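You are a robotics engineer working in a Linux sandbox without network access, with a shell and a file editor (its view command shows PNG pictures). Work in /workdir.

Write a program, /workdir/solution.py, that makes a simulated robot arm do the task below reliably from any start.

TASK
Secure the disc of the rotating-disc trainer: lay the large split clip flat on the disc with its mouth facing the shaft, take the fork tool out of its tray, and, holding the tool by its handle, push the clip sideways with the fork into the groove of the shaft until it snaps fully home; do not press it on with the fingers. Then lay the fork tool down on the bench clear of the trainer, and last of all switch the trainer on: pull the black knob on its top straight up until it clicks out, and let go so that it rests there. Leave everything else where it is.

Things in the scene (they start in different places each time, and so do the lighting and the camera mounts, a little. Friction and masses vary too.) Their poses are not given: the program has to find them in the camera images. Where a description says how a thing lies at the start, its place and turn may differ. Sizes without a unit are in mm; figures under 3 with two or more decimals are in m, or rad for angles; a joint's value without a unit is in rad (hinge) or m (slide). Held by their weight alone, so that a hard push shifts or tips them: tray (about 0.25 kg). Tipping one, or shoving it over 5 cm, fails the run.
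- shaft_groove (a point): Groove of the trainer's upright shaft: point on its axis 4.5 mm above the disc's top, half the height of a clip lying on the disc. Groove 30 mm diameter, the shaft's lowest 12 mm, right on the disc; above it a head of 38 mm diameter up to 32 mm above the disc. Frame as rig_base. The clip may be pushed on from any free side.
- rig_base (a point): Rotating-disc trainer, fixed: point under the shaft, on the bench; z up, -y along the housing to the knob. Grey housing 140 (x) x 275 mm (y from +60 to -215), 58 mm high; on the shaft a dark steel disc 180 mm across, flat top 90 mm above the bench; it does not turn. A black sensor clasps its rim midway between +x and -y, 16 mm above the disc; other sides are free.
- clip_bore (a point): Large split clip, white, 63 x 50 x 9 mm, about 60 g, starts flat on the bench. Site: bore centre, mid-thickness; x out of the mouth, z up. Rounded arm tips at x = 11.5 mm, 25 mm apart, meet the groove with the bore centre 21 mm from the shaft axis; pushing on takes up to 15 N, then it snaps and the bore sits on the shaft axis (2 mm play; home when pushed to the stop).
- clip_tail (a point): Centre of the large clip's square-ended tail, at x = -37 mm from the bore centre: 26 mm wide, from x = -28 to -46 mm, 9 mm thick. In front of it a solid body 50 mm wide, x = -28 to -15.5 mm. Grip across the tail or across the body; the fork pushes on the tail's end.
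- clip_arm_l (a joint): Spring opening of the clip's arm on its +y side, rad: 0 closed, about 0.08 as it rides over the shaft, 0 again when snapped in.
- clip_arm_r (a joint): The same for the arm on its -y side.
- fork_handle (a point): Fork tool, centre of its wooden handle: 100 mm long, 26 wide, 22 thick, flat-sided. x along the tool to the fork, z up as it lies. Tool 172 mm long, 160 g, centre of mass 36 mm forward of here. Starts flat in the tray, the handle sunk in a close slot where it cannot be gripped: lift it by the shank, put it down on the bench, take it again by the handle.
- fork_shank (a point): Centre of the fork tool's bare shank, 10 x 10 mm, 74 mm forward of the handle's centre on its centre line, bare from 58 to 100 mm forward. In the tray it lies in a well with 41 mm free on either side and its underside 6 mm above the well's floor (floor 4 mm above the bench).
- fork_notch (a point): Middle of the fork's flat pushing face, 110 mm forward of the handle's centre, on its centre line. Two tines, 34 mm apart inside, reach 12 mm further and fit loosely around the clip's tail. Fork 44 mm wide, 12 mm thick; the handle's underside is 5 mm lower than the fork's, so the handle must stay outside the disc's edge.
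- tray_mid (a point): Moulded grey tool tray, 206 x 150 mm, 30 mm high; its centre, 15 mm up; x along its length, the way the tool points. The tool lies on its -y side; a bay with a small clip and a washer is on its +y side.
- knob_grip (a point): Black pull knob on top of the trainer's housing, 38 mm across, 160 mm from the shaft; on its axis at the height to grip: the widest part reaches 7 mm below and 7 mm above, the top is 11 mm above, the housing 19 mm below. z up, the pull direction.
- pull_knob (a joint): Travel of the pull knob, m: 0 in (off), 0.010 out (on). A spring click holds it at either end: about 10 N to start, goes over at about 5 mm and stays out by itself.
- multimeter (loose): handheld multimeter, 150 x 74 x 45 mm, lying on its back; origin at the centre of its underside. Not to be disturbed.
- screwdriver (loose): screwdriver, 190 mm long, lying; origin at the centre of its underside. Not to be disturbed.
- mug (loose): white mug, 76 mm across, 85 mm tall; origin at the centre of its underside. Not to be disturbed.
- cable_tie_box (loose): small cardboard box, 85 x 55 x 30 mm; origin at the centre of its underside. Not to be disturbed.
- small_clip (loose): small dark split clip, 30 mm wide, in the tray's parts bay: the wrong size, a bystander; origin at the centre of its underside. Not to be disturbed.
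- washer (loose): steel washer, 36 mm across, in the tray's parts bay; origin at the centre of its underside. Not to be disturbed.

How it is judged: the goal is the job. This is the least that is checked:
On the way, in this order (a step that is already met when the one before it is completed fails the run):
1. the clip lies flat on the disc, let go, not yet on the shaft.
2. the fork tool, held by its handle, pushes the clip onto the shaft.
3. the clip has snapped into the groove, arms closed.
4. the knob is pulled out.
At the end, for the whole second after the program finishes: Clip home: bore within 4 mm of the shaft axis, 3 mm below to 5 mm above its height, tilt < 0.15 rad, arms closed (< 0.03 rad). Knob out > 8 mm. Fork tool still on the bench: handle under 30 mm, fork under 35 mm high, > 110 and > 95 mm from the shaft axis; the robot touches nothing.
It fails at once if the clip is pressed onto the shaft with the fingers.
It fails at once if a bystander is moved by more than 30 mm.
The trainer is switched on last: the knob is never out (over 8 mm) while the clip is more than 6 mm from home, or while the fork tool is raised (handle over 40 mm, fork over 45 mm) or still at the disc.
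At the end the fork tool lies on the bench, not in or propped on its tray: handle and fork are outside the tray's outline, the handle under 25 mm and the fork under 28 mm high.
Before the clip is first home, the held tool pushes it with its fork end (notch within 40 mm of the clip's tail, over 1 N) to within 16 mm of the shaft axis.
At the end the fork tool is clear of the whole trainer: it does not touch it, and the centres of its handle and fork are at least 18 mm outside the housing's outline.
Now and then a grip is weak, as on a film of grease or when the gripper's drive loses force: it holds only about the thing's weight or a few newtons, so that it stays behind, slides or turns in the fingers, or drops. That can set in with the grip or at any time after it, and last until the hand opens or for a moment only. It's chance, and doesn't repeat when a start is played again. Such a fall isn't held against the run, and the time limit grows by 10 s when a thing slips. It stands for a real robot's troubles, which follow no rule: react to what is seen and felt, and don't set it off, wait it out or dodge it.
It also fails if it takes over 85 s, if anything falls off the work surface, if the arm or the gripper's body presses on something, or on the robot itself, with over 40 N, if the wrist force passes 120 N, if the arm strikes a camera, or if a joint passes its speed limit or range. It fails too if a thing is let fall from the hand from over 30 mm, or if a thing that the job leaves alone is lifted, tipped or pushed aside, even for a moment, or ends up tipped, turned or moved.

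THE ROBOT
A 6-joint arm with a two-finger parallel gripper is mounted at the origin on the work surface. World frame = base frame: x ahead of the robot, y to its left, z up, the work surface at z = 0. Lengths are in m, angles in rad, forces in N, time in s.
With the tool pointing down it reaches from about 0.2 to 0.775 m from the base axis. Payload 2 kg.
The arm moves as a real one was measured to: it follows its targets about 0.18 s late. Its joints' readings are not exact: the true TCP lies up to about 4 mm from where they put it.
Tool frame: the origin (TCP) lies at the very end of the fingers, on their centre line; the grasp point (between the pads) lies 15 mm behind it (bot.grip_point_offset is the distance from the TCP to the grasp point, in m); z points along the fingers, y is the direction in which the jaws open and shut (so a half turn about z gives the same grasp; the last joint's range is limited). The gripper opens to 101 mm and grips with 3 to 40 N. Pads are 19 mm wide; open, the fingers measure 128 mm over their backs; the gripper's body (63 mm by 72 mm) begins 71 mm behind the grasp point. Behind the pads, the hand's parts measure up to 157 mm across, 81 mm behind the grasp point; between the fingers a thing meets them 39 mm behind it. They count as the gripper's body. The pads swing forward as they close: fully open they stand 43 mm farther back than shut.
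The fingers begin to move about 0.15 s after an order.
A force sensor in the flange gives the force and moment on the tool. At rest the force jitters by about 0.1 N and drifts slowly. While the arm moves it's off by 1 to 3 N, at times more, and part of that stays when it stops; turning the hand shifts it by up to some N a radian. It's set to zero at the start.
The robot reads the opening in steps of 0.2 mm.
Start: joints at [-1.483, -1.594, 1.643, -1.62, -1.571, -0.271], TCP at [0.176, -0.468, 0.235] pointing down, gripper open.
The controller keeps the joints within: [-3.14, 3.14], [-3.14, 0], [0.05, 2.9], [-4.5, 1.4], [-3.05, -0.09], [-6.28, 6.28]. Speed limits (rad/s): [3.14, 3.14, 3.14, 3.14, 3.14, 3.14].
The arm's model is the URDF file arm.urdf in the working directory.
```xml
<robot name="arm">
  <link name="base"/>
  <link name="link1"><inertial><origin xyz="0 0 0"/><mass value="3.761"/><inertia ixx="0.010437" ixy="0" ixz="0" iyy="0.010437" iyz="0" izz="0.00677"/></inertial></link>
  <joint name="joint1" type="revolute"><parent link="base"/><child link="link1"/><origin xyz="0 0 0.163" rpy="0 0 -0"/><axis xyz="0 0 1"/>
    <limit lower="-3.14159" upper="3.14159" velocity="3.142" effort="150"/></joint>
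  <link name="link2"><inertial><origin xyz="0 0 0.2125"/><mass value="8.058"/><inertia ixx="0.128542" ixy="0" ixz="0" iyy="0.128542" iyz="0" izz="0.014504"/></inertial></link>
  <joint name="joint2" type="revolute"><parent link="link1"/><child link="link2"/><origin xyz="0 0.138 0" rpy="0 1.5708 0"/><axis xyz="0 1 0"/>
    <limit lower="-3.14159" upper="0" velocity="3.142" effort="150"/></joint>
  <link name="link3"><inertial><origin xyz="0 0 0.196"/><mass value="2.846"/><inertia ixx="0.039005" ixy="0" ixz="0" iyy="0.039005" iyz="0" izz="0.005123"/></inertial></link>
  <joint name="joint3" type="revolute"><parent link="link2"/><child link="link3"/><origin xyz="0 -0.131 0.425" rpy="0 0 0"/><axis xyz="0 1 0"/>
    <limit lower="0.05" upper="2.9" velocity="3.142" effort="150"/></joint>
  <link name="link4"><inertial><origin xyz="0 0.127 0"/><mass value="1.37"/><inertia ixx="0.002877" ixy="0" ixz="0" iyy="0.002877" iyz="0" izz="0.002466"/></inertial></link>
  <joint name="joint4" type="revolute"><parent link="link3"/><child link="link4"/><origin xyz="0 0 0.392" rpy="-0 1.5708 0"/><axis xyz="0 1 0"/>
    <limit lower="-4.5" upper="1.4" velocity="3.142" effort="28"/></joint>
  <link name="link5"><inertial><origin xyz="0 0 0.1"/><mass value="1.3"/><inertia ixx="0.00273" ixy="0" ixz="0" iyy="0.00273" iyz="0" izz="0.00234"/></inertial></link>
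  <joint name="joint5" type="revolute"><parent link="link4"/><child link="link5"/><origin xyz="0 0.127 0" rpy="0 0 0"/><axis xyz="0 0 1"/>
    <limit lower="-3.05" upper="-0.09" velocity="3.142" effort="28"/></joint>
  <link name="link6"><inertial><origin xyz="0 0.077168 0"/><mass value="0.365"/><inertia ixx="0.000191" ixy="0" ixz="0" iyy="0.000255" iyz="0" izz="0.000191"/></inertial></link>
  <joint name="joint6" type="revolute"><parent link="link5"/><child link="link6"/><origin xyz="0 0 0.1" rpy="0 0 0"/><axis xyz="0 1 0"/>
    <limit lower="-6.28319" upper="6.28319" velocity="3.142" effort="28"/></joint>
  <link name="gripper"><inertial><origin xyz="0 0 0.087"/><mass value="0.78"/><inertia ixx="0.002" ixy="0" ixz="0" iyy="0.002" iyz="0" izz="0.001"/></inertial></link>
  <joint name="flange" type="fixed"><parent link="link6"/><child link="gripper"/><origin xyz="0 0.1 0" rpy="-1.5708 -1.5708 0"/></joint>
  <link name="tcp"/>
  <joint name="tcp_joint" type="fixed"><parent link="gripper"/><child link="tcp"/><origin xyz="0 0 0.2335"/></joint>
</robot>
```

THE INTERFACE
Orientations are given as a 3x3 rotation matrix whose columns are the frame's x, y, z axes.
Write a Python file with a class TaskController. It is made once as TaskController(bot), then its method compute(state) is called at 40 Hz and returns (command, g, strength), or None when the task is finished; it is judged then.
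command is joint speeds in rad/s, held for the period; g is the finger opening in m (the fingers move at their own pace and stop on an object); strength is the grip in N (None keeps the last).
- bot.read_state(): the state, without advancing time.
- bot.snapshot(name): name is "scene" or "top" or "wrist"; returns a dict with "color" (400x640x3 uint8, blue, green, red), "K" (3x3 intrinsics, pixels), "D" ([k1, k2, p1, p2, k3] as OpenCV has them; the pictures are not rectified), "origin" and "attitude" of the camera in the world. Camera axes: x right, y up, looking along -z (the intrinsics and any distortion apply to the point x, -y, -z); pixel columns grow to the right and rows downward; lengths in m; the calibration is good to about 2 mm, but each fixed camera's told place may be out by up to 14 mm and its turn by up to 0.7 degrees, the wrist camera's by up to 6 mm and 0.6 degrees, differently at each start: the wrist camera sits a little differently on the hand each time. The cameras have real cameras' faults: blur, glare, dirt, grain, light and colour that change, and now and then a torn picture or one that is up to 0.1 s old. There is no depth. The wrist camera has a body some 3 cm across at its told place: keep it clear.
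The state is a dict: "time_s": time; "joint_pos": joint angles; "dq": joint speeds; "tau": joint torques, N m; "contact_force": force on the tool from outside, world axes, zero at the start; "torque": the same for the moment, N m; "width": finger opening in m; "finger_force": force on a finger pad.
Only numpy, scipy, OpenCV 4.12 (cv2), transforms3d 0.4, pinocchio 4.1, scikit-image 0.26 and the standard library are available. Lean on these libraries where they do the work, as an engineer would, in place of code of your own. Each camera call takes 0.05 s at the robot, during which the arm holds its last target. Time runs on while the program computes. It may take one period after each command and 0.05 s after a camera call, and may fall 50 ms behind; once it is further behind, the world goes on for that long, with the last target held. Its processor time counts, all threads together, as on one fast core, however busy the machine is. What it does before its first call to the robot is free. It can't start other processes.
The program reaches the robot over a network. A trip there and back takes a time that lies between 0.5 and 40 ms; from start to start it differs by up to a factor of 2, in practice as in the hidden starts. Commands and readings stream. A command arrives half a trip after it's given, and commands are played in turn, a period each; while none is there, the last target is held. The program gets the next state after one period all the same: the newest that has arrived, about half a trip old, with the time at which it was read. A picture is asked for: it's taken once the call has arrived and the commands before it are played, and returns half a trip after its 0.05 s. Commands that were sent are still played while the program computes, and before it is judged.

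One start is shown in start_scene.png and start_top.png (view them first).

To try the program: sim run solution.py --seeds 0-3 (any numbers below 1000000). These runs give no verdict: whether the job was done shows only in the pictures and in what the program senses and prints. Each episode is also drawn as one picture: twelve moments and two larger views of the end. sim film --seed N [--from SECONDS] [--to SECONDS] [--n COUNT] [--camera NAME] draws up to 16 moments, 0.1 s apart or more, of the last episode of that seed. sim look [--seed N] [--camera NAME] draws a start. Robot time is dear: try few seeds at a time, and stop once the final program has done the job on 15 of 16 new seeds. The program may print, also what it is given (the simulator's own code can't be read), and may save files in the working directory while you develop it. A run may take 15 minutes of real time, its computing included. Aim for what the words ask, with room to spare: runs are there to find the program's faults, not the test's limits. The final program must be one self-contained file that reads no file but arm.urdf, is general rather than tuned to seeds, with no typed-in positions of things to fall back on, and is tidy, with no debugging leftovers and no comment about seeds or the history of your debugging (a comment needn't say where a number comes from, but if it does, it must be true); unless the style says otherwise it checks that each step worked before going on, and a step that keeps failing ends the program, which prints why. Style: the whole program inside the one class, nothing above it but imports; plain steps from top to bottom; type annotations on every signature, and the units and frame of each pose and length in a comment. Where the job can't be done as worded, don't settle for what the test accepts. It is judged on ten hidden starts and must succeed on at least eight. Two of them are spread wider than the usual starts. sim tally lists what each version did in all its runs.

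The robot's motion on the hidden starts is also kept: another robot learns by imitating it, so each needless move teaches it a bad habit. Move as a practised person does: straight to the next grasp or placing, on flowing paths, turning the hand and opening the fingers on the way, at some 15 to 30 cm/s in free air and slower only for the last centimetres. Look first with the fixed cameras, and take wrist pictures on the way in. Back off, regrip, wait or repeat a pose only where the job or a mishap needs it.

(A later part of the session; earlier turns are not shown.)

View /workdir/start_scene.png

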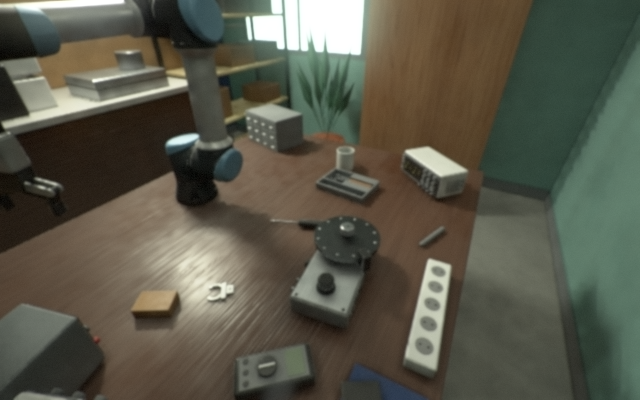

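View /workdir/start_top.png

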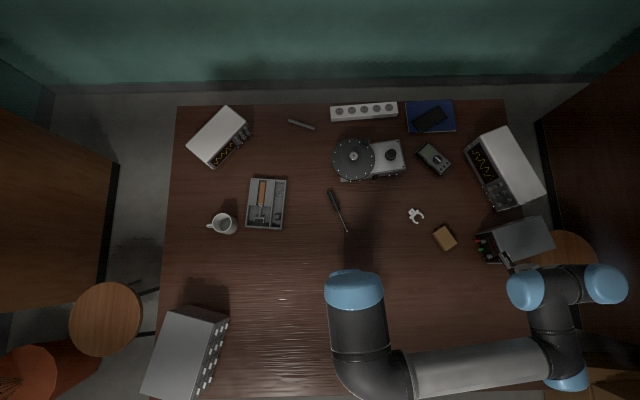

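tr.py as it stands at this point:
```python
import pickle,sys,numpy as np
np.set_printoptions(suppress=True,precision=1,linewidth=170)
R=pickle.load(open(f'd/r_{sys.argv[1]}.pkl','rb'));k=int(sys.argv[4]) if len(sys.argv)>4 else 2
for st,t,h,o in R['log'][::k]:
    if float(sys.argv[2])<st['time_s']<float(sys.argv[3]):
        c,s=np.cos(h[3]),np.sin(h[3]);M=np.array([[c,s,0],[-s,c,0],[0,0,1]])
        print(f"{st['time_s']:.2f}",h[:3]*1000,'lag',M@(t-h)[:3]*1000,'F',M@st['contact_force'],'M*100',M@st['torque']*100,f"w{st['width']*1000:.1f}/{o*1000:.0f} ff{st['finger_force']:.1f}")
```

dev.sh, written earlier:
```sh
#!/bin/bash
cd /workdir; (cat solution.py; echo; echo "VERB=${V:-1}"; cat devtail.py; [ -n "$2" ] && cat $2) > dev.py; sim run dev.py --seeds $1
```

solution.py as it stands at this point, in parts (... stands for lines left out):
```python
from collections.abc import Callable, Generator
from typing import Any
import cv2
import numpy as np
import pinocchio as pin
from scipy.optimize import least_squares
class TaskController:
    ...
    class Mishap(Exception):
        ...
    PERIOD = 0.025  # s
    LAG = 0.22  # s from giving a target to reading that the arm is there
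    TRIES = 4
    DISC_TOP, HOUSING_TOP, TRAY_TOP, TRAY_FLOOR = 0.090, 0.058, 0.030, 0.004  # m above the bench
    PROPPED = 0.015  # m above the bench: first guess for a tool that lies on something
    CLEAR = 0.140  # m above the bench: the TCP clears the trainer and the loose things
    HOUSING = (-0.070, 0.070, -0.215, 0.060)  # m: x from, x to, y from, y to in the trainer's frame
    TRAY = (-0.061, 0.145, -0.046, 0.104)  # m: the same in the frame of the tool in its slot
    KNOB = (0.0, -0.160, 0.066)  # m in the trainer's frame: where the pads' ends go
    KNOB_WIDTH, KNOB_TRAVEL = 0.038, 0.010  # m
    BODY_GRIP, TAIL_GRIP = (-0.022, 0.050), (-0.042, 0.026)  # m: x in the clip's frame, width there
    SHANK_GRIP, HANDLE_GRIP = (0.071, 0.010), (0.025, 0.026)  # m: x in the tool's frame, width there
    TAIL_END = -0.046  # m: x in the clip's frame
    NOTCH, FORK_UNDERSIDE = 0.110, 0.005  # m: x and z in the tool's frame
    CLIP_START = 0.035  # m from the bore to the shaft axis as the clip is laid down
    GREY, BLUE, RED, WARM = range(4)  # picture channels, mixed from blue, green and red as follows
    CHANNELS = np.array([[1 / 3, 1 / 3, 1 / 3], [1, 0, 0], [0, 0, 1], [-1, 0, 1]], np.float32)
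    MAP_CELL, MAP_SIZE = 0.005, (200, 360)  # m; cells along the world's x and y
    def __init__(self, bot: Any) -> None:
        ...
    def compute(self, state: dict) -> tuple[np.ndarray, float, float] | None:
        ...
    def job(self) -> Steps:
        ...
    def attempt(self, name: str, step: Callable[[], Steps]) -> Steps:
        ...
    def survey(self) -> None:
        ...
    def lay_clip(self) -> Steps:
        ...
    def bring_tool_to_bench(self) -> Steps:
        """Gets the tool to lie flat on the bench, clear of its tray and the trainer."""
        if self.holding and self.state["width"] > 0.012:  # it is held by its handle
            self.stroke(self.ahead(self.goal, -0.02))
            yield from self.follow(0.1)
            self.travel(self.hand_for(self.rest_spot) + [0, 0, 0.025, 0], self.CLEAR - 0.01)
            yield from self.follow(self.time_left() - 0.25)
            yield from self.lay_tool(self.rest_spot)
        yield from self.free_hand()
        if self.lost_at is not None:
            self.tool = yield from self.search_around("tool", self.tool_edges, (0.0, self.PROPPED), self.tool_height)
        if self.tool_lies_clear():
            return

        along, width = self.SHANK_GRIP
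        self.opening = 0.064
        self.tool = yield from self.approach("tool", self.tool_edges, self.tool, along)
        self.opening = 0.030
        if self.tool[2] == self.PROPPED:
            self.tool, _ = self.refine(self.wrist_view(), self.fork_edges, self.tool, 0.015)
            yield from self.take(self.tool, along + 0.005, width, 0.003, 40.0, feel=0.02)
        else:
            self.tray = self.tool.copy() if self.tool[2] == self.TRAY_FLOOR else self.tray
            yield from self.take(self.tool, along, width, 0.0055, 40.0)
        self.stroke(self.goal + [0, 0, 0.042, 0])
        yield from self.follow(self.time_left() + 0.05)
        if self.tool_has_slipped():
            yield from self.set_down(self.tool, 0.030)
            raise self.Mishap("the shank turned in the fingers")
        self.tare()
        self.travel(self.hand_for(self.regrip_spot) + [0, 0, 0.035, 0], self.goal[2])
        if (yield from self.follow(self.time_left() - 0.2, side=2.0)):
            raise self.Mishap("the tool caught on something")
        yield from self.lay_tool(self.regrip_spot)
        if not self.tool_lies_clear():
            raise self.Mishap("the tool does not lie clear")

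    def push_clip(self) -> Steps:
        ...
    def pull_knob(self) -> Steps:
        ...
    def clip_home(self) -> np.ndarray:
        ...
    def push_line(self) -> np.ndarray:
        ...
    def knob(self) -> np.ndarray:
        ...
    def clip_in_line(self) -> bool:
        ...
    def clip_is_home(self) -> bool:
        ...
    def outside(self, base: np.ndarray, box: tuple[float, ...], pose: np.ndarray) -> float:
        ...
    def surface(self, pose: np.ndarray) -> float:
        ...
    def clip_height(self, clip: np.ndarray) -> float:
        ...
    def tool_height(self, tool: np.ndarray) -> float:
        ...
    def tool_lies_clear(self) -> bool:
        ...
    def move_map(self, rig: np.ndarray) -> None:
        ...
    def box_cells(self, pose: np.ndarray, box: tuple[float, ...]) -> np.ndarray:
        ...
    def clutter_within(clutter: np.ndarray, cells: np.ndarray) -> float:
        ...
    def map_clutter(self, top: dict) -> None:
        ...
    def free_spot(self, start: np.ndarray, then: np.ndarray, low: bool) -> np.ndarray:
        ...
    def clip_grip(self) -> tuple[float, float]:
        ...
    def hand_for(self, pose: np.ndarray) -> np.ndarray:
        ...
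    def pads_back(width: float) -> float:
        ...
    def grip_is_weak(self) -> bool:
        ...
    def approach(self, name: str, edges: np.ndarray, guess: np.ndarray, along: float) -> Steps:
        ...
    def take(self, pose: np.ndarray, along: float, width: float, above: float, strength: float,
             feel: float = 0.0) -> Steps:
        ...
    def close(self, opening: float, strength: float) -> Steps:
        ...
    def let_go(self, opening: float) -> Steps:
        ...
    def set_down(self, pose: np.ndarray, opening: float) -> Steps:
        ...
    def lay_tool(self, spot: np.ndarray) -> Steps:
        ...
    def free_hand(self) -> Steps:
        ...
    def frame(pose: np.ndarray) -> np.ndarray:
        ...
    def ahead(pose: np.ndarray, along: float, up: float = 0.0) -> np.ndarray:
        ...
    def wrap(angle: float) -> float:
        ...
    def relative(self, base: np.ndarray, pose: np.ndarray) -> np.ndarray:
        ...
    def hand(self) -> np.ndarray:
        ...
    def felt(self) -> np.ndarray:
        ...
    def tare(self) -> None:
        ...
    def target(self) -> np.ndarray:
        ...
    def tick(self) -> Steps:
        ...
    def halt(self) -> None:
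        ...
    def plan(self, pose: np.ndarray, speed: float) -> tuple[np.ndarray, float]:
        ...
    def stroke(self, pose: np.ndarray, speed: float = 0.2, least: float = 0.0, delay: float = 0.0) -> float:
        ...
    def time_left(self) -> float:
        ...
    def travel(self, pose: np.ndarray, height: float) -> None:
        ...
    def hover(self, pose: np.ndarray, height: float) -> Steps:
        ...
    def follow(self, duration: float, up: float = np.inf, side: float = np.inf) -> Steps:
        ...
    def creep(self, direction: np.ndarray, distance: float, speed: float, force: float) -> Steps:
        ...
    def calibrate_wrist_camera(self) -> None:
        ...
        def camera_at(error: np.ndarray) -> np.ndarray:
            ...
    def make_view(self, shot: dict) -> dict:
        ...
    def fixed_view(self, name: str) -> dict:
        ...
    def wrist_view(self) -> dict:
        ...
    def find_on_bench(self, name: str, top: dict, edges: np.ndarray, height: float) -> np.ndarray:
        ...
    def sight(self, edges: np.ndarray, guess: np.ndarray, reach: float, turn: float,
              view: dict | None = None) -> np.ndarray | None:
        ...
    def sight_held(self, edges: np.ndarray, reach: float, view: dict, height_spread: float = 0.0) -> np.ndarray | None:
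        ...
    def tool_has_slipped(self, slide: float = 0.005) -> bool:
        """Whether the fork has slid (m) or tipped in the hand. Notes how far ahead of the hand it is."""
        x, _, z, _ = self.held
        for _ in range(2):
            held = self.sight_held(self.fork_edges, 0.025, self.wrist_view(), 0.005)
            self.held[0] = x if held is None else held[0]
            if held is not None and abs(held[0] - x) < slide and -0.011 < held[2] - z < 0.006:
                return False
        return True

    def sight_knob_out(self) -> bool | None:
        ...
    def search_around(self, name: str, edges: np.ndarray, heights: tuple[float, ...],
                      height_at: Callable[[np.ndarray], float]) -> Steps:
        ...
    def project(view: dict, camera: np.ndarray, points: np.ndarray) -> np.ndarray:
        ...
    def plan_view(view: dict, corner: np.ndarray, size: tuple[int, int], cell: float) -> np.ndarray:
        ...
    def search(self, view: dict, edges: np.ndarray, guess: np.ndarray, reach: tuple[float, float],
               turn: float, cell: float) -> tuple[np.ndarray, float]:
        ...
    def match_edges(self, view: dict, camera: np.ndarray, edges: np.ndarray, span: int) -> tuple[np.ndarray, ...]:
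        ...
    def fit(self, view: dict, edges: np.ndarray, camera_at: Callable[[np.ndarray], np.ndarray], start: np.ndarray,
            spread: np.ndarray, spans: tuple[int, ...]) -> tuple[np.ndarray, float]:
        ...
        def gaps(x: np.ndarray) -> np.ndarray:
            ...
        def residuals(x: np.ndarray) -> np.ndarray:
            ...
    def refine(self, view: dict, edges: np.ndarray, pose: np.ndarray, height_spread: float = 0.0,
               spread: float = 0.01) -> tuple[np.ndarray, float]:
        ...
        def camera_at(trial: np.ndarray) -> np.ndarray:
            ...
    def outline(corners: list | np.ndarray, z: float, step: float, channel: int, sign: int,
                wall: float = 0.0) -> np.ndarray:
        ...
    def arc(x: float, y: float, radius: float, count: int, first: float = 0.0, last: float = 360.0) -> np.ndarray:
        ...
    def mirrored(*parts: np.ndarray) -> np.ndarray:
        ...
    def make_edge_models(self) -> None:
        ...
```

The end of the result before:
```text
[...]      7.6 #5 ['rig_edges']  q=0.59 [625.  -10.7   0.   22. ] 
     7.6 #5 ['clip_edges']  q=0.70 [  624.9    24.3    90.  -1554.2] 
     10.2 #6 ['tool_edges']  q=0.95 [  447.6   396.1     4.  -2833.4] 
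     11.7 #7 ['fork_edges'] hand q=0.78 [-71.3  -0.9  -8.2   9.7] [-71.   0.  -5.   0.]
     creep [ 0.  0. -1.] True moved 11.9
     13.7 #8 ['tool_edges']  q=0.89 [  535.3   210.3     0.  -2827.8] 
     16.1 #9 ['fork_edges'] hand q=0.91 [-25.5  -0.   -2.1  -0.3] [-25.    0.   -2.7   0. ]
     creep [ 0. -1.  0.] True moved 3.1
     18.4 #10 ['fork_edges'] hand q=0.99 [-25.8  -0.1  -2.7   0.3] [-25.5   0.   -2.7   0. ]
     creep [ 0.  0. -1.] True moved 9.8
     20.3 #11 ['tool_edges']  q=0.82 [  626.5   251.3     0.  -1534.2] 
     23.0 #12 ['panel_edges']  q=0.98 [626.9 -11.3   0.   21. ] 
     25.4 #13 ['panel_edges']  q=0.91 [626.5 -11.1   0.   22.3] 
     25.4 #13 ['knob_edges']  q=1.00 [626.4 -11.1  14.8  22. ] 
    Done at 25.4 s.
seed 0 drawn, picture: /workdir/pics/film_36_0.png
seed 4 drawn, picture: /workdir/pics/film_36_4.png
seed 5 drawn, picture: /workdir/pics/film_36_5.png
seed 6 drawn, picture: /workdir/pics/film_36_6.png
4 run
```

```bash
cd /workdir; cat > pl.py <<'E'
import pickle,sys,numpy as np,cv2
I=[]
for n in sys.argv[1:]:
    R=pickle.load(open(f'd/r_{n}.pkl','rb'));L=R['log'];t=np.array([l[0]['time_s'] for l in L]);h=np.array([l[2] for l in L]);k=np.r_[True,np.diff(t)>1e-4];t=t[k];h=h[k];L=[l for l,a in zip(L,k) if a]
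    v=np.linalg.norm(np.gradient(h[:,:3],t,axis=0),axis=1);S=1900/max(t[-1],27);im=np.full((420,1920,3),255,'uint8')
    for y in range(0,420,100): cv2.line(im,(0,400-y),(1920,400-y),(220,220,220))
    for x in range(int(t[-1])+1): cv2.putText(im,str(x),(int(x*S),415),0,.4,(0,0,0))
    for y,c in((v*1000,(0,0,0)),(h[:,2]*1000,(255,0,0)),([l[0]['width']*1000 for l in L],(0,160,0)),([200+5*l[0]['contact_force'][2] for l in L],(0,0,255))):
        cv2.polylines(im,[np.c_[t*S,400-np.array(y)].astype(np.int32)],False,c,1,16)
    for s in R['shots']: cv2.circle(im,(int(s['t']*S),10),4,(255,0,255),-1)
    I.append(im)
cv2.imwrite('m.png',np.vstack(I))
E
python pl.py 0001 5298 0337; python tr.py 5298 7.0 7.9;echo;  python tr.py 5298 20.0 21.0; echo;python tr.py 0001 12.3 13.9
```

View /workdir/m.png

```text
7.05 [646.7  62.5 104.5] lag [  0.4   2.  -16.9] F [-2.3  0.5 -0.1] M*100 [ 6.1  6.6 -1.4] w48.9/38 ff20.0
7.10 [647.5  62.3  99.6] lag [  0.2   1.2 -12.3] F [-1.9 -0.4 -0.9] M*100 [ 3.9  8.4 -1. ] w48.9/38 ff20.0
7.15 [647.9  62.1  95.4] lag [ 0.1  0.7 -8.3] F [-1.   0.3 -1.1] M*100 [ 2.   5.4 -0.9] w48.9/38 ff20.0
7.20 [648.1  62.1  92.3] lag [ 0.1  0.5 -5.6] F [-1.7  0.  -1.2] M*100 [ 2.5  5.4 -1.1] w48.9/38 ff20.0
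7.25 [648.3  62.   90.2] lag [ 0.   0.3 -3.9] F [-2.4 -0.  -0.8] M*100 [ 1.1  8.  -2. ] w48.9/38 ff20.0
7.30 [648.4  62.   88.8] lag [ 0.   0.2 -2.9] F [-2.2  1.3 -0.1] M*100 [ 2.3  7.6 -1.9] w48.9/38 ff20.0
7.35 [648.5  62.   87.9] lag [ 0.   0.2 -2.4] F [-2.6  0.2 -0.5] M*100 [ 0.8  9.1 -2. ] w48.9/38 ff20.0
7.40 [648.5  62.   87.2] lag [-0.   0.1 -2.1] F [-2.5  0.  -0.4] M*100 [ 0.2  7.8 -1.2] w48.9/38 ff20.0
7.45 [648.5  62.   86.6] lag [ 0.   0.1 -1.9] F [-2.  -0.6 -0.8] M*100 [-0.5  7.2 -0.8] w48.9/38 ff20.0
7.50 [648.7  62.   86.3] lag [-0.  -0.1  0.3] F [-2.1 -1.8  4.8] M*100 [-28.4   5.7  -1.6] w48.9/64 ff20.4
7.55 [648.9  61.9  86.2] lag [ 0.  -0.3  0.4] F [-2.2 -2.1  8.3] M*100 [-49.6   5.8  -1.4] w48.9/64 ff20.7
7.60 [648.9  61.9  86.4] lag [ 0.  -0.3  0.2] F [-2.3 -0.8  3.9] M*100 [-10.9   6.5  -0.4] w48.9/64 ff20.4
7.65 [648.9  61.9  86.4] lag [ 0.  -0.2  0.2] F [-2.4 -0.   0.9] M*100 [16.   7.3 -0.3] w48.9/64 ff20.2
7.70 [648.7  61.9  86.5] lag [-0.  -0.   0.5] F [-2.1 -0.3 -0.4] M*100 [-1.1  6.2 -0.9] w53.9/64 ff0.0
7.83 [648.6  62.   86.5] lag [ 0.  -0.   3.5] F [-2.   0.6 -0.8] M*100 [ 1.9  5.3 -2.2] w64.1/64 ff0.0
7.88 [648.6  61.9  86.6] lag [-0.  -0.   9.1] F [-2.3  0.5 -0.9] M*100 [ 2.6  6.3 -0.7] w64.1/64 ff0.0

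20.02 [477.3 159.   61.2] lag [  0.3  -3.5 -49.4] F [-1.7  0.3 -1.9] M*100 [-6.1  8.  -1.9] w24.5/0 ff35.8
20.07 [476.1 159.   48.9] lag [  0.2  -2.3 -41.7] F [-1.9  0.1 -0.8] M*100 [-5.3  9.1 -1.5] w24.5/0 ff35.8
20.12 [475.3 159.   37.2] lag [  0.1  -1.5 -32.2] F [-2.5 -0.8 -2. ] M*100 [-2.7  8.6 -0.4] w24.5/0 ff35.8
20.17 [474.6 159.   26.9] lag [  0.1  -0.8 -22.2] F [-2.1  1.1 -0.6] M*100 [-1.6  8.6 -0.9] w24.5/0 ff35.8
20.22 [474.1 158.9  18.8] lag [  0.   -0.3 -14.4] F [-3.3  1.3 -2. ] M*100 [ 0.8 11.  -1.7] w24.5/0 ff35.8
20.27 [473.8 158.9  13.1] lag [-0.  -0.  -9.1] F [-2.1  0.9 -2.3] M*100 [-1.3  8.7 -1.4] w24.5/0 ff35.8
20.32 [473.6 158.9   9.5] lag [-0.   0.2 -5.9] F [-1.2  0.  -1.8] M*100 [ 0.1  7.1 -0.6] w24.5/0 ff35.8
20.37 [473.6 158.9   7.4] lag [-0.   0.2 -4.1] F [-2.1  0.1 -1.8] M*100 [ 1.   8.4 -0.9] w24.5/0 ff35.8
20.42 [473.7 158.9   5.9] lag [-0.   0.1 -3.1] F [-2.3  0.3 -1.8] M*100 [ 1.8 10.1 -3.4] w24.5/0 ff35.8
20.47 [473.6 158.9   4.9] lag [-0.   0.1 -2.4] F [-3.  -0.3 -0.7] M*100 [ 1.6 11.3 -1.9] w24.5/0 ff35.8
20.52 [473.7 158.9   4.2] lag [-0.   0.1 -2.1] F [-2.3 -0.2 -1.1] M*100 [ 0.5 10.1 -0.8] w24.5/0 ff35.8
20.57 [473.7 158.9   3.5] lag [-0.   0.1 -1.9] F [-1.8  0.2 -1.5] M*100 [ 0.4  8.6 -0.9] w24.5/0 ff35.8
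20.62 [473.7 159.    3.1] lag [0.  0.1 0.2] F [-1.9 -2.   6.5] M*100 [-60.2   1.9  -3.8] w24.5/46 ff36.7
20.67 [474.1 159.    3. ] lag [ 0.  -0.3  0.3] F [-1.9 -3.4 13.2] M*100 [-102.2  -17.7   -1.3] w24.5/46 ff37.5
20.72 [474.3 159.    3. ] lag [ 0.1 -0.5  0.3] F [-1.6 -2.9 12.4] M*100 [-93.  -16.5  -1.4] w24.5/46 ff37.4
20.77 [474.2 158.9   3.1] lag [ 0.  -0.5  0.2] F [-2.1 -0.1  4.3] M*100 [12.8 -1.8 -0.9] w24.5/46 ff36.5
20.82 [474.  158.9   3.1] lag [ 0.  -0.3  0.2] F [-1.7 -0.8  0.4] M*100 [-3.7  6.1 -1.4] w26.8/46 ff0.0
20.94 [473.8 158.9   3.2] lag [ 0.  -0.   1.6] F [-1.8 -0.7  0.7] M*100 [-2.7  6.7 -0.8] w42.2/60 ff0.0
20.99 [473.8 158.9   3.2] lag [ 0.  -0.   6.1] F [-2.1 -0.7  0.8] M*100 [-2.4  8.  -1.1] w45.8/60 ff0.0

12.33 [534.4 387.9  19.2] lag [  0.3  -1.1 -12.4] F [-5.8 12.2 -1. ] M*100 [41.5 13.   8.5] w7.5/0 ff35.2
12.38 [534.2 388.3  14.7] lag [ 0.1 -0.7 -8.3] F [-4.7 12.6 -3. ] M*100 [44.1 11.5  8.3] w7.5/0 ff35.2
12.43 [534.  388.5  11.4] lag [-0.1 -0.5 -5.4] F [-5.8 12.  -2.4] M*100 [40.9 15.4  8.7] w7.5/0 ff35.2
12.48 [533.9 388.7   9.4] lag [-0.2 -0.3 -3.8] F [-6.4 12.2 -1.4] M*100 [43.1 18.4  9.9] w7.5/0 ff35.2
12.53 [533.9 388.8   8. ] lag [-0.2 -0.2 -2.9] F [-5.8 11.5 -1.8] M*100 [41.1 16.1  9.3] w7.5/0 ff35.2
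12.58 [533.9 388.9   7.1] lag [-0.2 -0.1 -2.3] F [-6.2 12.1 -1.9] M*100 [41.3 17.2  9.2] w7.5/0 ff35.2
12.63 [534.  388.9   6.4] lag [-0.1 -0.1 -2. ] F [-5.2 12.3 -1.4] M*100 [43.  13.9  9.5] w7.5/0 ff35.2
12.68 [534.  388.9   5.9] lag [-0.1 -0.1  0.2] F [-4.5 13.2  1.8] M*100 [ 54.8 -13.    7.1] w7.5/46 ff35.7
12.73 [534.1 389.    5.7] lag [0.  0.  0.4] F [-3.6 13.2  5.1] M*100 [ 64.2 -27.4   7.7] w7.5/46 ff36.0
12.78 [534.2 389.1   5.5] lag [0.1 0.1 0.5] F [-3.8 12.8  6.8] M*100 [ 66.7 -36.7   8.3] w7.5/46 ff36.3
12.83 [534.3 389.1   5.7] lag [0.2 0.1 0.4] F [-5.4 12.8  4.1] M*100 [55.1  6.7  8.7] w7.5/46 ff35.9
12.88 [534.2 389.1   5.8] lag [0.2 0.1 0.3] F [-5.8 12.3 -1.1] M*100 [43.7 18.4  9.8] w9.2/46 ff14.0
13.02 [534.1 389.    6. ] lag [-1.5  0.  -1.2] F [-6.4 13.   0.1] M*100 [43.6 20.7  9.8] w25.2/46 ff0.0
13.07 [534.1 389.    6. ] lag [-5.9  0.  -3.2] F [-6.4 12.8  0.3] M*100 [43.9 20.6  8.5] w31.6/46 ff0.0
13.12 [534.3 389.    6. ] lag [-12.4   0.1  -3.3] F [-5.6 12.8  0.5] M*100 [45.2 16.5  7.8] w37.9/46 ff0.0
13.17 [535.  389.    5.5] lag [-19.7   0.2  -2.9] F [-4.3 12.6  0.8] M*100 [44.1  7.7  8.1] w44.3/46 ff0.0
13.22 [537.  389.    4.7] lag [-26.    0.3  -2. ] F [-4.6 13.1 -0.2] M*100 [43.9  8.2  7.9] w46.0/46 ff0.0
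13.27 [540.7 389.    3.9] lag [-29.9   0.4  -1.2] F [-3.8 12.5 -0.8] M*100 [44.9  7.1  8.2] w46.0/46 ff0.0
13.32 [546.  388.9   3.5] lag [-30.4   0.5  -0.8] F [-4.6 13.2  0.1] M*100 [43.3  7.8  7.9] w46.0/46 ff0.0
13.37 [552.5 388.8   3.2] lag [-27.1   0.5  -0.6] F [-5.3 12.3 -0.9] M*100 [43.2 16.8  9.1] w46.0/46 ff0.0
13.42 [559.4 388.6   3. ] lag [-20.7   0.4  -0.4] F [-5.8 11.5 -0.2] M*100 [40.4 19.8  8.2] w46.0/0 ff0.0
13.47 [565.9 388.4   2.9] lag [-14.3   0.3  -0.2] F [-4.8 12.5  0.2] M*100 [43.3 27.3  8.4] w46.0/0 ff0.0
13.52 [571.1 388.2   2.8] lag [-9.   0.2 -0.1] F [-5.3 11.3 -0.1] M*100 [41.9 30.3  7.1] w46.0/0 ff0.0
13.57 [574.7 388.1   2.8] lag [-5.4  0.1 -0.1] F [-5.3 12.9 -0.5] M*100 [45.7 27.5  8.7] w46.0/0 ff0.0
13.62 [577.  388.    2.6] lag [-3.2  0.   0. ] F [-5.6 12.8 -1.3] M*100 [43.8 25.8  8.8] w44.7/0 ff0.0
13.67 [578.3 388.    2.6] lag [-1.8 -0.   0.1] F [-5.8 12.6 -0.7] M*100 [42.5 23.7  9.4] w38.9/0 ff0.0
13.72 [579.1 388.    2.6] lag [-1.1 -0.   0.1] F [-5.5 12.6 -0.9] M*100 [42.1 22.9  8.5] w32.4/0 ff0.0
13.77 [579.5 388.    2.6] lag [-0.6  0.   0. ] F [-5.9 12.6 -0.3] M*100 [39.9 28.4  8.6] w26.2/0 ff0.1
13.82 [579.9 388.1   3. ] lag [-0.2  0.1  1.2] F [-4.5 12.9  2.3] M*100 [ 43.8 -17.9   8.1] w24.5/0 ff37.3
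13.87 [580.  388.1   3. ] lag [-0.1  0.1  5.8] F [-3.8 12.5  3.8] M*100 [ 46.3 -26.7   7.4] w24.5/0 ff37.4
```

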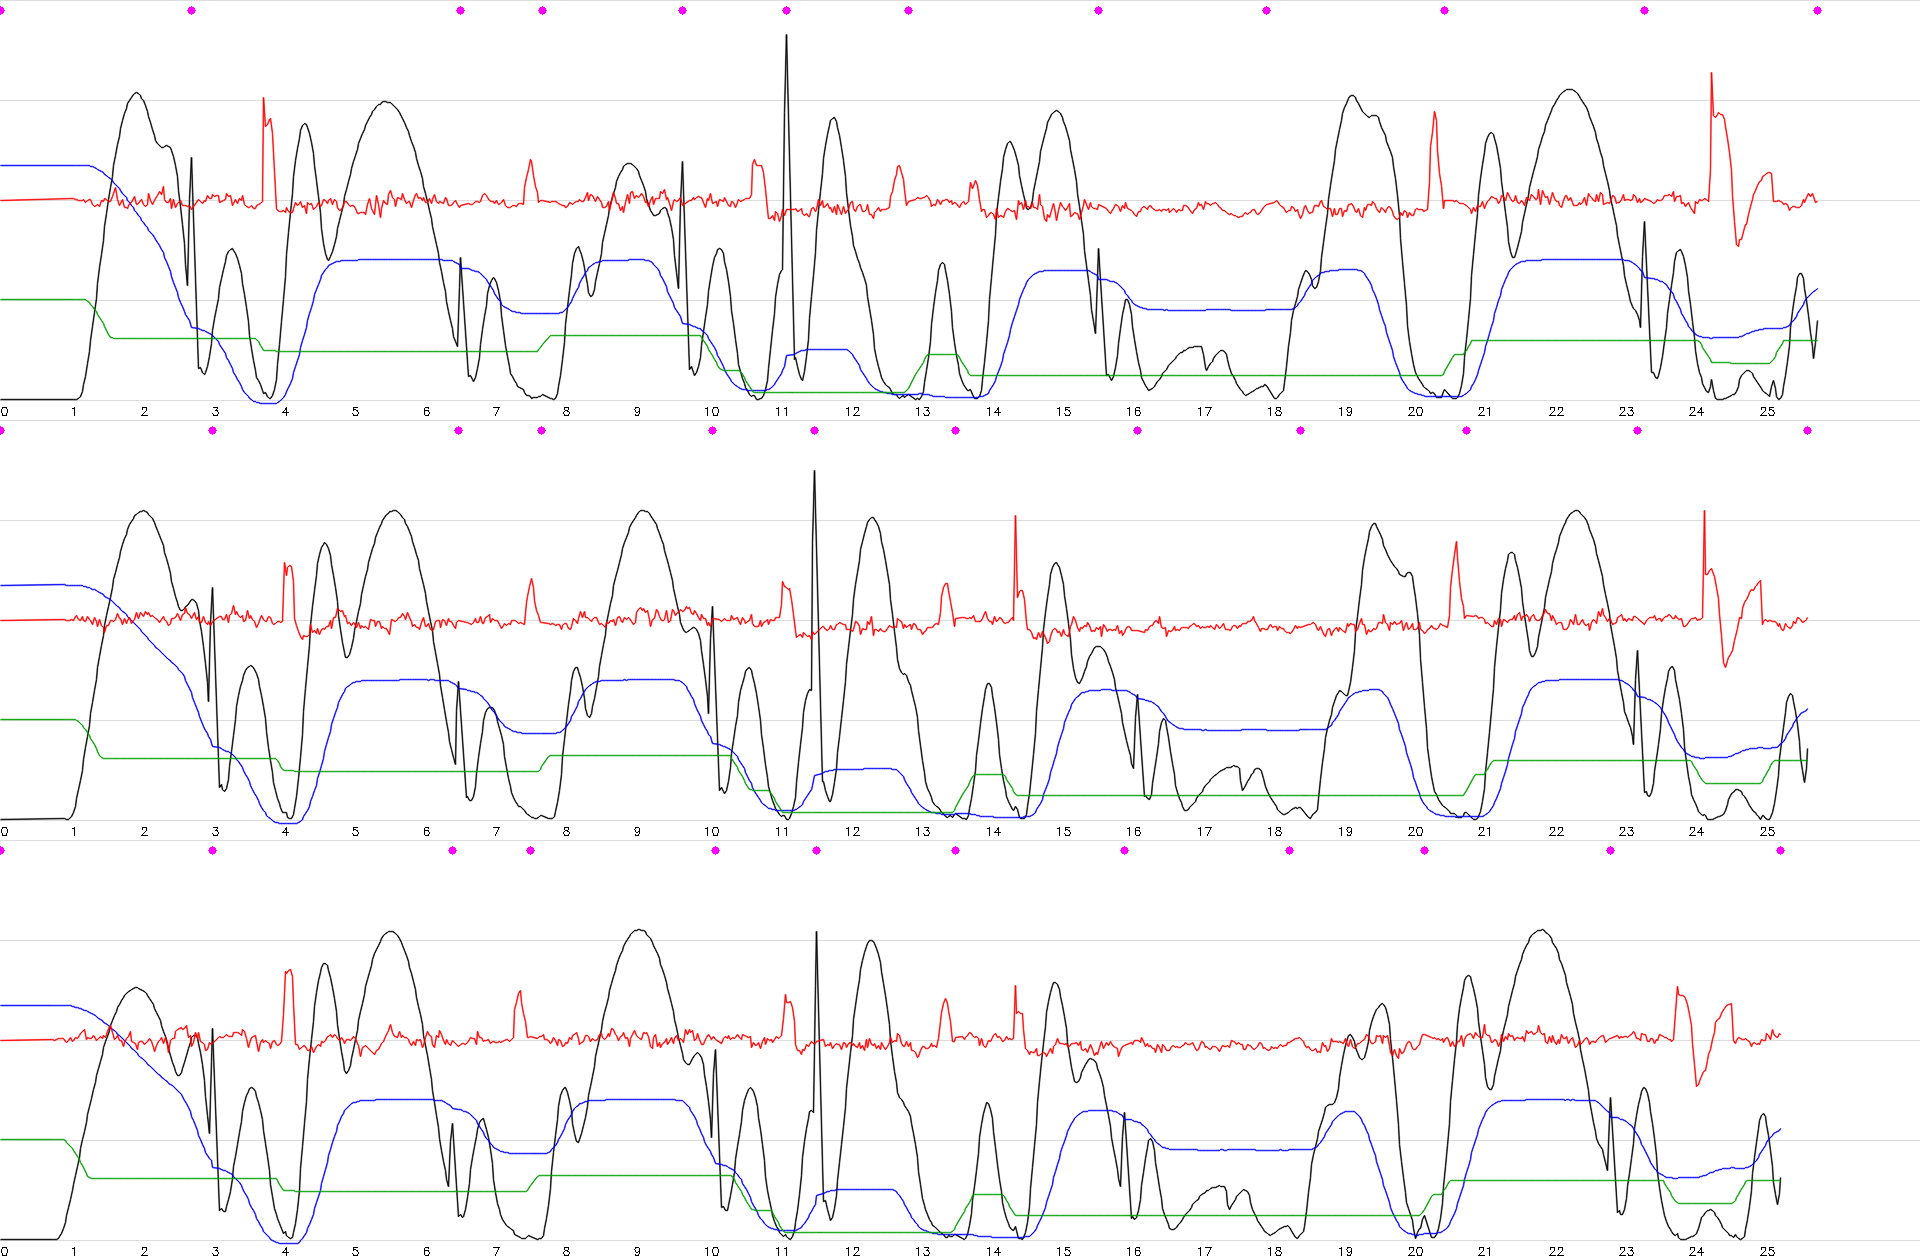

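```bash
cd /workdir; ./dev.sh 7-18 > o.txt; grep -v "_edges\|creep.*True\|drawn\|printed" o.txt | sed 's/(forces smoothed.*limit)//'; awk '/_edges/{split($0,a,"q="); if (a[2]+0<0.6) print}' o.txt; grep "fork_edges" o.txt | awk '{print}' | sed 's/.*hand//' | sort -k2 | head -50
```

```text
seed 7: ran (31.79 s, 0.63 s of it while the program computed)
  peaks : {'wrist_N': 16.64, 'joint_speed': 0.71}
    LOG 7386
     zerr 0.7575438164360322
    At 11.8 s, trying to take the tool out of its tray: it slipped out of the fingers.
    Done at 30.5 s.
seed 8: ran (27.96 s, 0.61 s of it while the program computed)
  peaks : {'wrist_N': 15.9, 'joint_speed': 0.72}
    LOG 8531
     zerr 0.5272226621704459
    Done at 26.6 s.
seed 9: ran (30.27 s, 0.83 s of it while the program computed)
  peaks : {'wrist_N': 15.37, 'joint_speed': 0.7}
    LOG 2185
    At 4.2 s, trying to lay the clip on the disc: it slipped out of the fingers.
     zerr 0.9399577939434017
    Done at 28.9 s.
seed 10: ran (29.92 s, 0.52 s of it while the program computed)
  peaks : {'wrist_N': 14.95, 'joint_speed': 0.57}
    LOG 4168
     zerr 0.9008354977131026
    At 14.2 s, trying to push the clip home: it slipped out of the fingers.
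    Done at 28.6 s.
seed 11: ran (30.59 s, 0.7 s of it while the program computed)
  peaks : {'wrist_N': 13.95, 'joint_speed': 0.68}
    LOG 9354
     zerr 0.7952338053212843
    At 11.3 s, trying to take the tool out of its tray: it slipped out of the fingers.
    Done at 29.3 s.
seed 12: ran (26.84 s, 0.55 s of it while the program computed)
  peaks : {'wrist_N': 14.99, 'joint_speed': 0.7}
    LOG 2128
     zerr 0.7088264646711394
    Done at 25.5 s.
seed 13: ran (27.73 s, 0.68 s of it while the program computed)
  peaks : {'wrist_N': 15.04, 'joint_speed': 0.69}
    LOG 0926
     zerr 0.5981335572909966
    Done at 26.4 s.
seed 14: ran (27.7 s, 0.57 s of it while the program computed)
  peaks : {'wrist_N': 13.75, 'joint_speed': 0.71}
    LOG 6736
     zerr 0.9372850623412412
    Done at 26.3 s.
seed 15: ran (27.43 s, 1.13 s of it while the program computed)
  peaks : {'wrist_N': 15.43, 'joint_speed': 0.67}
    LOG 8564
     zerr 0.615101325974168
    Done at 26.1 s.
seed 16: ran (27.35 s, 0.33 s of it while the program computed)
  peaks : {'wrist_N': 19.94, 'joint_speed': 0.59}
    LOG 1797
     zerr 0.5050894746370398
    Done at 26.0 s.
seed 17: ran (26.55 s, 0.62 s of it while the program computed)
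  peaks : {'wrist_N': 18.57, 'joint_speed': 0.68}
    LOG 0166
     zerr 0.6307425924346984
    Done at 25.2 s.
seed 18: ran (27.5 s, 0.42 s of it while the program computed)
  peaks : {'wrist_N': 14.79, 'joint_speed': 0.69}
    LOG 9624
     zerr 1.2438351465052684
    Done at 26.1 s.
12 run
     7.6 #4 ['clip_edges'] hand q=0.48 [43.6  0.2 -0.7 10.8] [42.   0.  -0.7  0. ]
     5.2 #4 ['clip_edges']  q=0.47 [  399.9  -297.5     0.  -1505.7] 
     7.6 #5 ['rig_edges']  q=0.50 [619.5  23.2   0.  -81.9] 
 q=0.95 [-24.8  -0.1  -2.9  -4.5] [-24.9   0.   -2.7   0. ]
 q=0.86 [-24.9  -0.2  -1.7  -2.6] [-25.    0.   -2.7   0. ]
 q=0.86 [-25.2   0.2  -4.9  -7.1] [-25.6   0.   -2.7   0. ]
 q=0.87 [-25.3   0.2  -1.   -1.5] [-25.    0.   -2.7   0. ]
 q=1.00 [-25.4  -0.4  -2.3   1.5] [-25.    0.   -2.7   0. ]
 q=0.99 [-25.5  -0.4  -3.1   1.4] [-25.4   0.   -2.7   0. ]
 q=0.87 [-25.5  -0.6  -3.1   3.3] [-25.8   0.   -2.7   0. ]
 q=0.93 [-25.6   0.2  -1.9  -2.8] [-25.3   0.   -2.7   0. ]
 q=0.74 [-25.6   0.5  -9.3 -10. ] [-25.    0.   -2.7   0. ]
 q=0.95 [-25.6  -0.4  -1.6   1.6] [-25.    0.   -2.7   0. ]
 q=1.00 [-25.7  -0.2  -2.9   0.1] [-25.6   0.   -2.7   0. ]
 q=0.93 [-25.7  -0.4  -0.7   0.5] [-25.    0.   -2.7   0. ]
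 q=0.84 [-25.8   0.1  -2.7  -5.2] [-25.    0.   -2.7   0. ]
 q=0.97 [-25.8  -0.   -2.5  -1.3] [-25.    0.   -2.7   0. ]
 q=1.00 [-25.8  -0.2  -1.8   1.3] [-25.    0.   -2.7   0. ]
 q=0.92 [-25.8  -0.4  -1.5   0.1] [-25.7   0.   -2.7   0. ]
 q=0.91 [-25.8  -0.4  -2.7   1.4] [-25.    0.   -2.7   0. ]
 q=0.96 [-25.9   0.   -3.6  -0.9] [-25.8   0.   -2.7   0. ]
 q=1.00 [-25.9  -0.2  -3.4   0.6] [-25.8   0.   -2.7   0. ]
 q=0.82 [-25.9  -0.2  -4.   -1.8] [-25.8   0.   -2.7   0. ]
 q=1.00 [-25.9  -0.5  -2.3   3.7] [-26.    0.   -2.7   0. ]
 q=0.91 [-26.   -0.3  -1.8   1.3] [-25.    0.   -2.7   0. ]
 q=1.00 [-26.1  -0.3  -2.6  -1.4] [-25.    0.   -2.7   0. ]
 q=0.99 [-26.2  -0.5  -3.7  -0. ] [-26.1   0.   -2.7   0. ]
 q=0.85 [-70.1  -0.8  -6.2   7.6] [-71.   0.  -5.   0.]
 q=0.88 [-70.5  -0.5  -6.8   6.2] [-71.   0.  -5.   0.]
 q=0.97 [-70.8  -0.4  -7.5   4.2] [-71.   0.  -5.   0.]
 q=0.95 [-70.9  -0.5  -6.6   4.1] [-71.   0.  -5.   0.]
 q=0.84 [-71.1  -0.9  -7.4   3.4] [-71.   0.  -5.   0.]
 q=0.88 [-71.3   0.1  -7.6  -3.2] [-71.   0.  -5.   0.]
 q=0.76 [-71.3  -1.1  -7.7   5.9] [-71.   0.  -5.   0.]
 q=0.84 [-71.7  -0.4  -9.1   4.9] [-71.   0.  -5.   0.]
 q=0.83 [-71.7  -1.3  -9.    9.1] [-71.   0.  -5.   0.]
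 q=0.88 [-71.8   0.3  -7.8  -4.5] [-71.   0.  -5.   0.]
 q=0.86 [-72.   -0.1  -8.3   1.6] [-71.   0.  -5.   0.]
 q=0.86 [-72.2  -0.2 -10.1  -0. ] [-71.   0.  -5.   0.]
```

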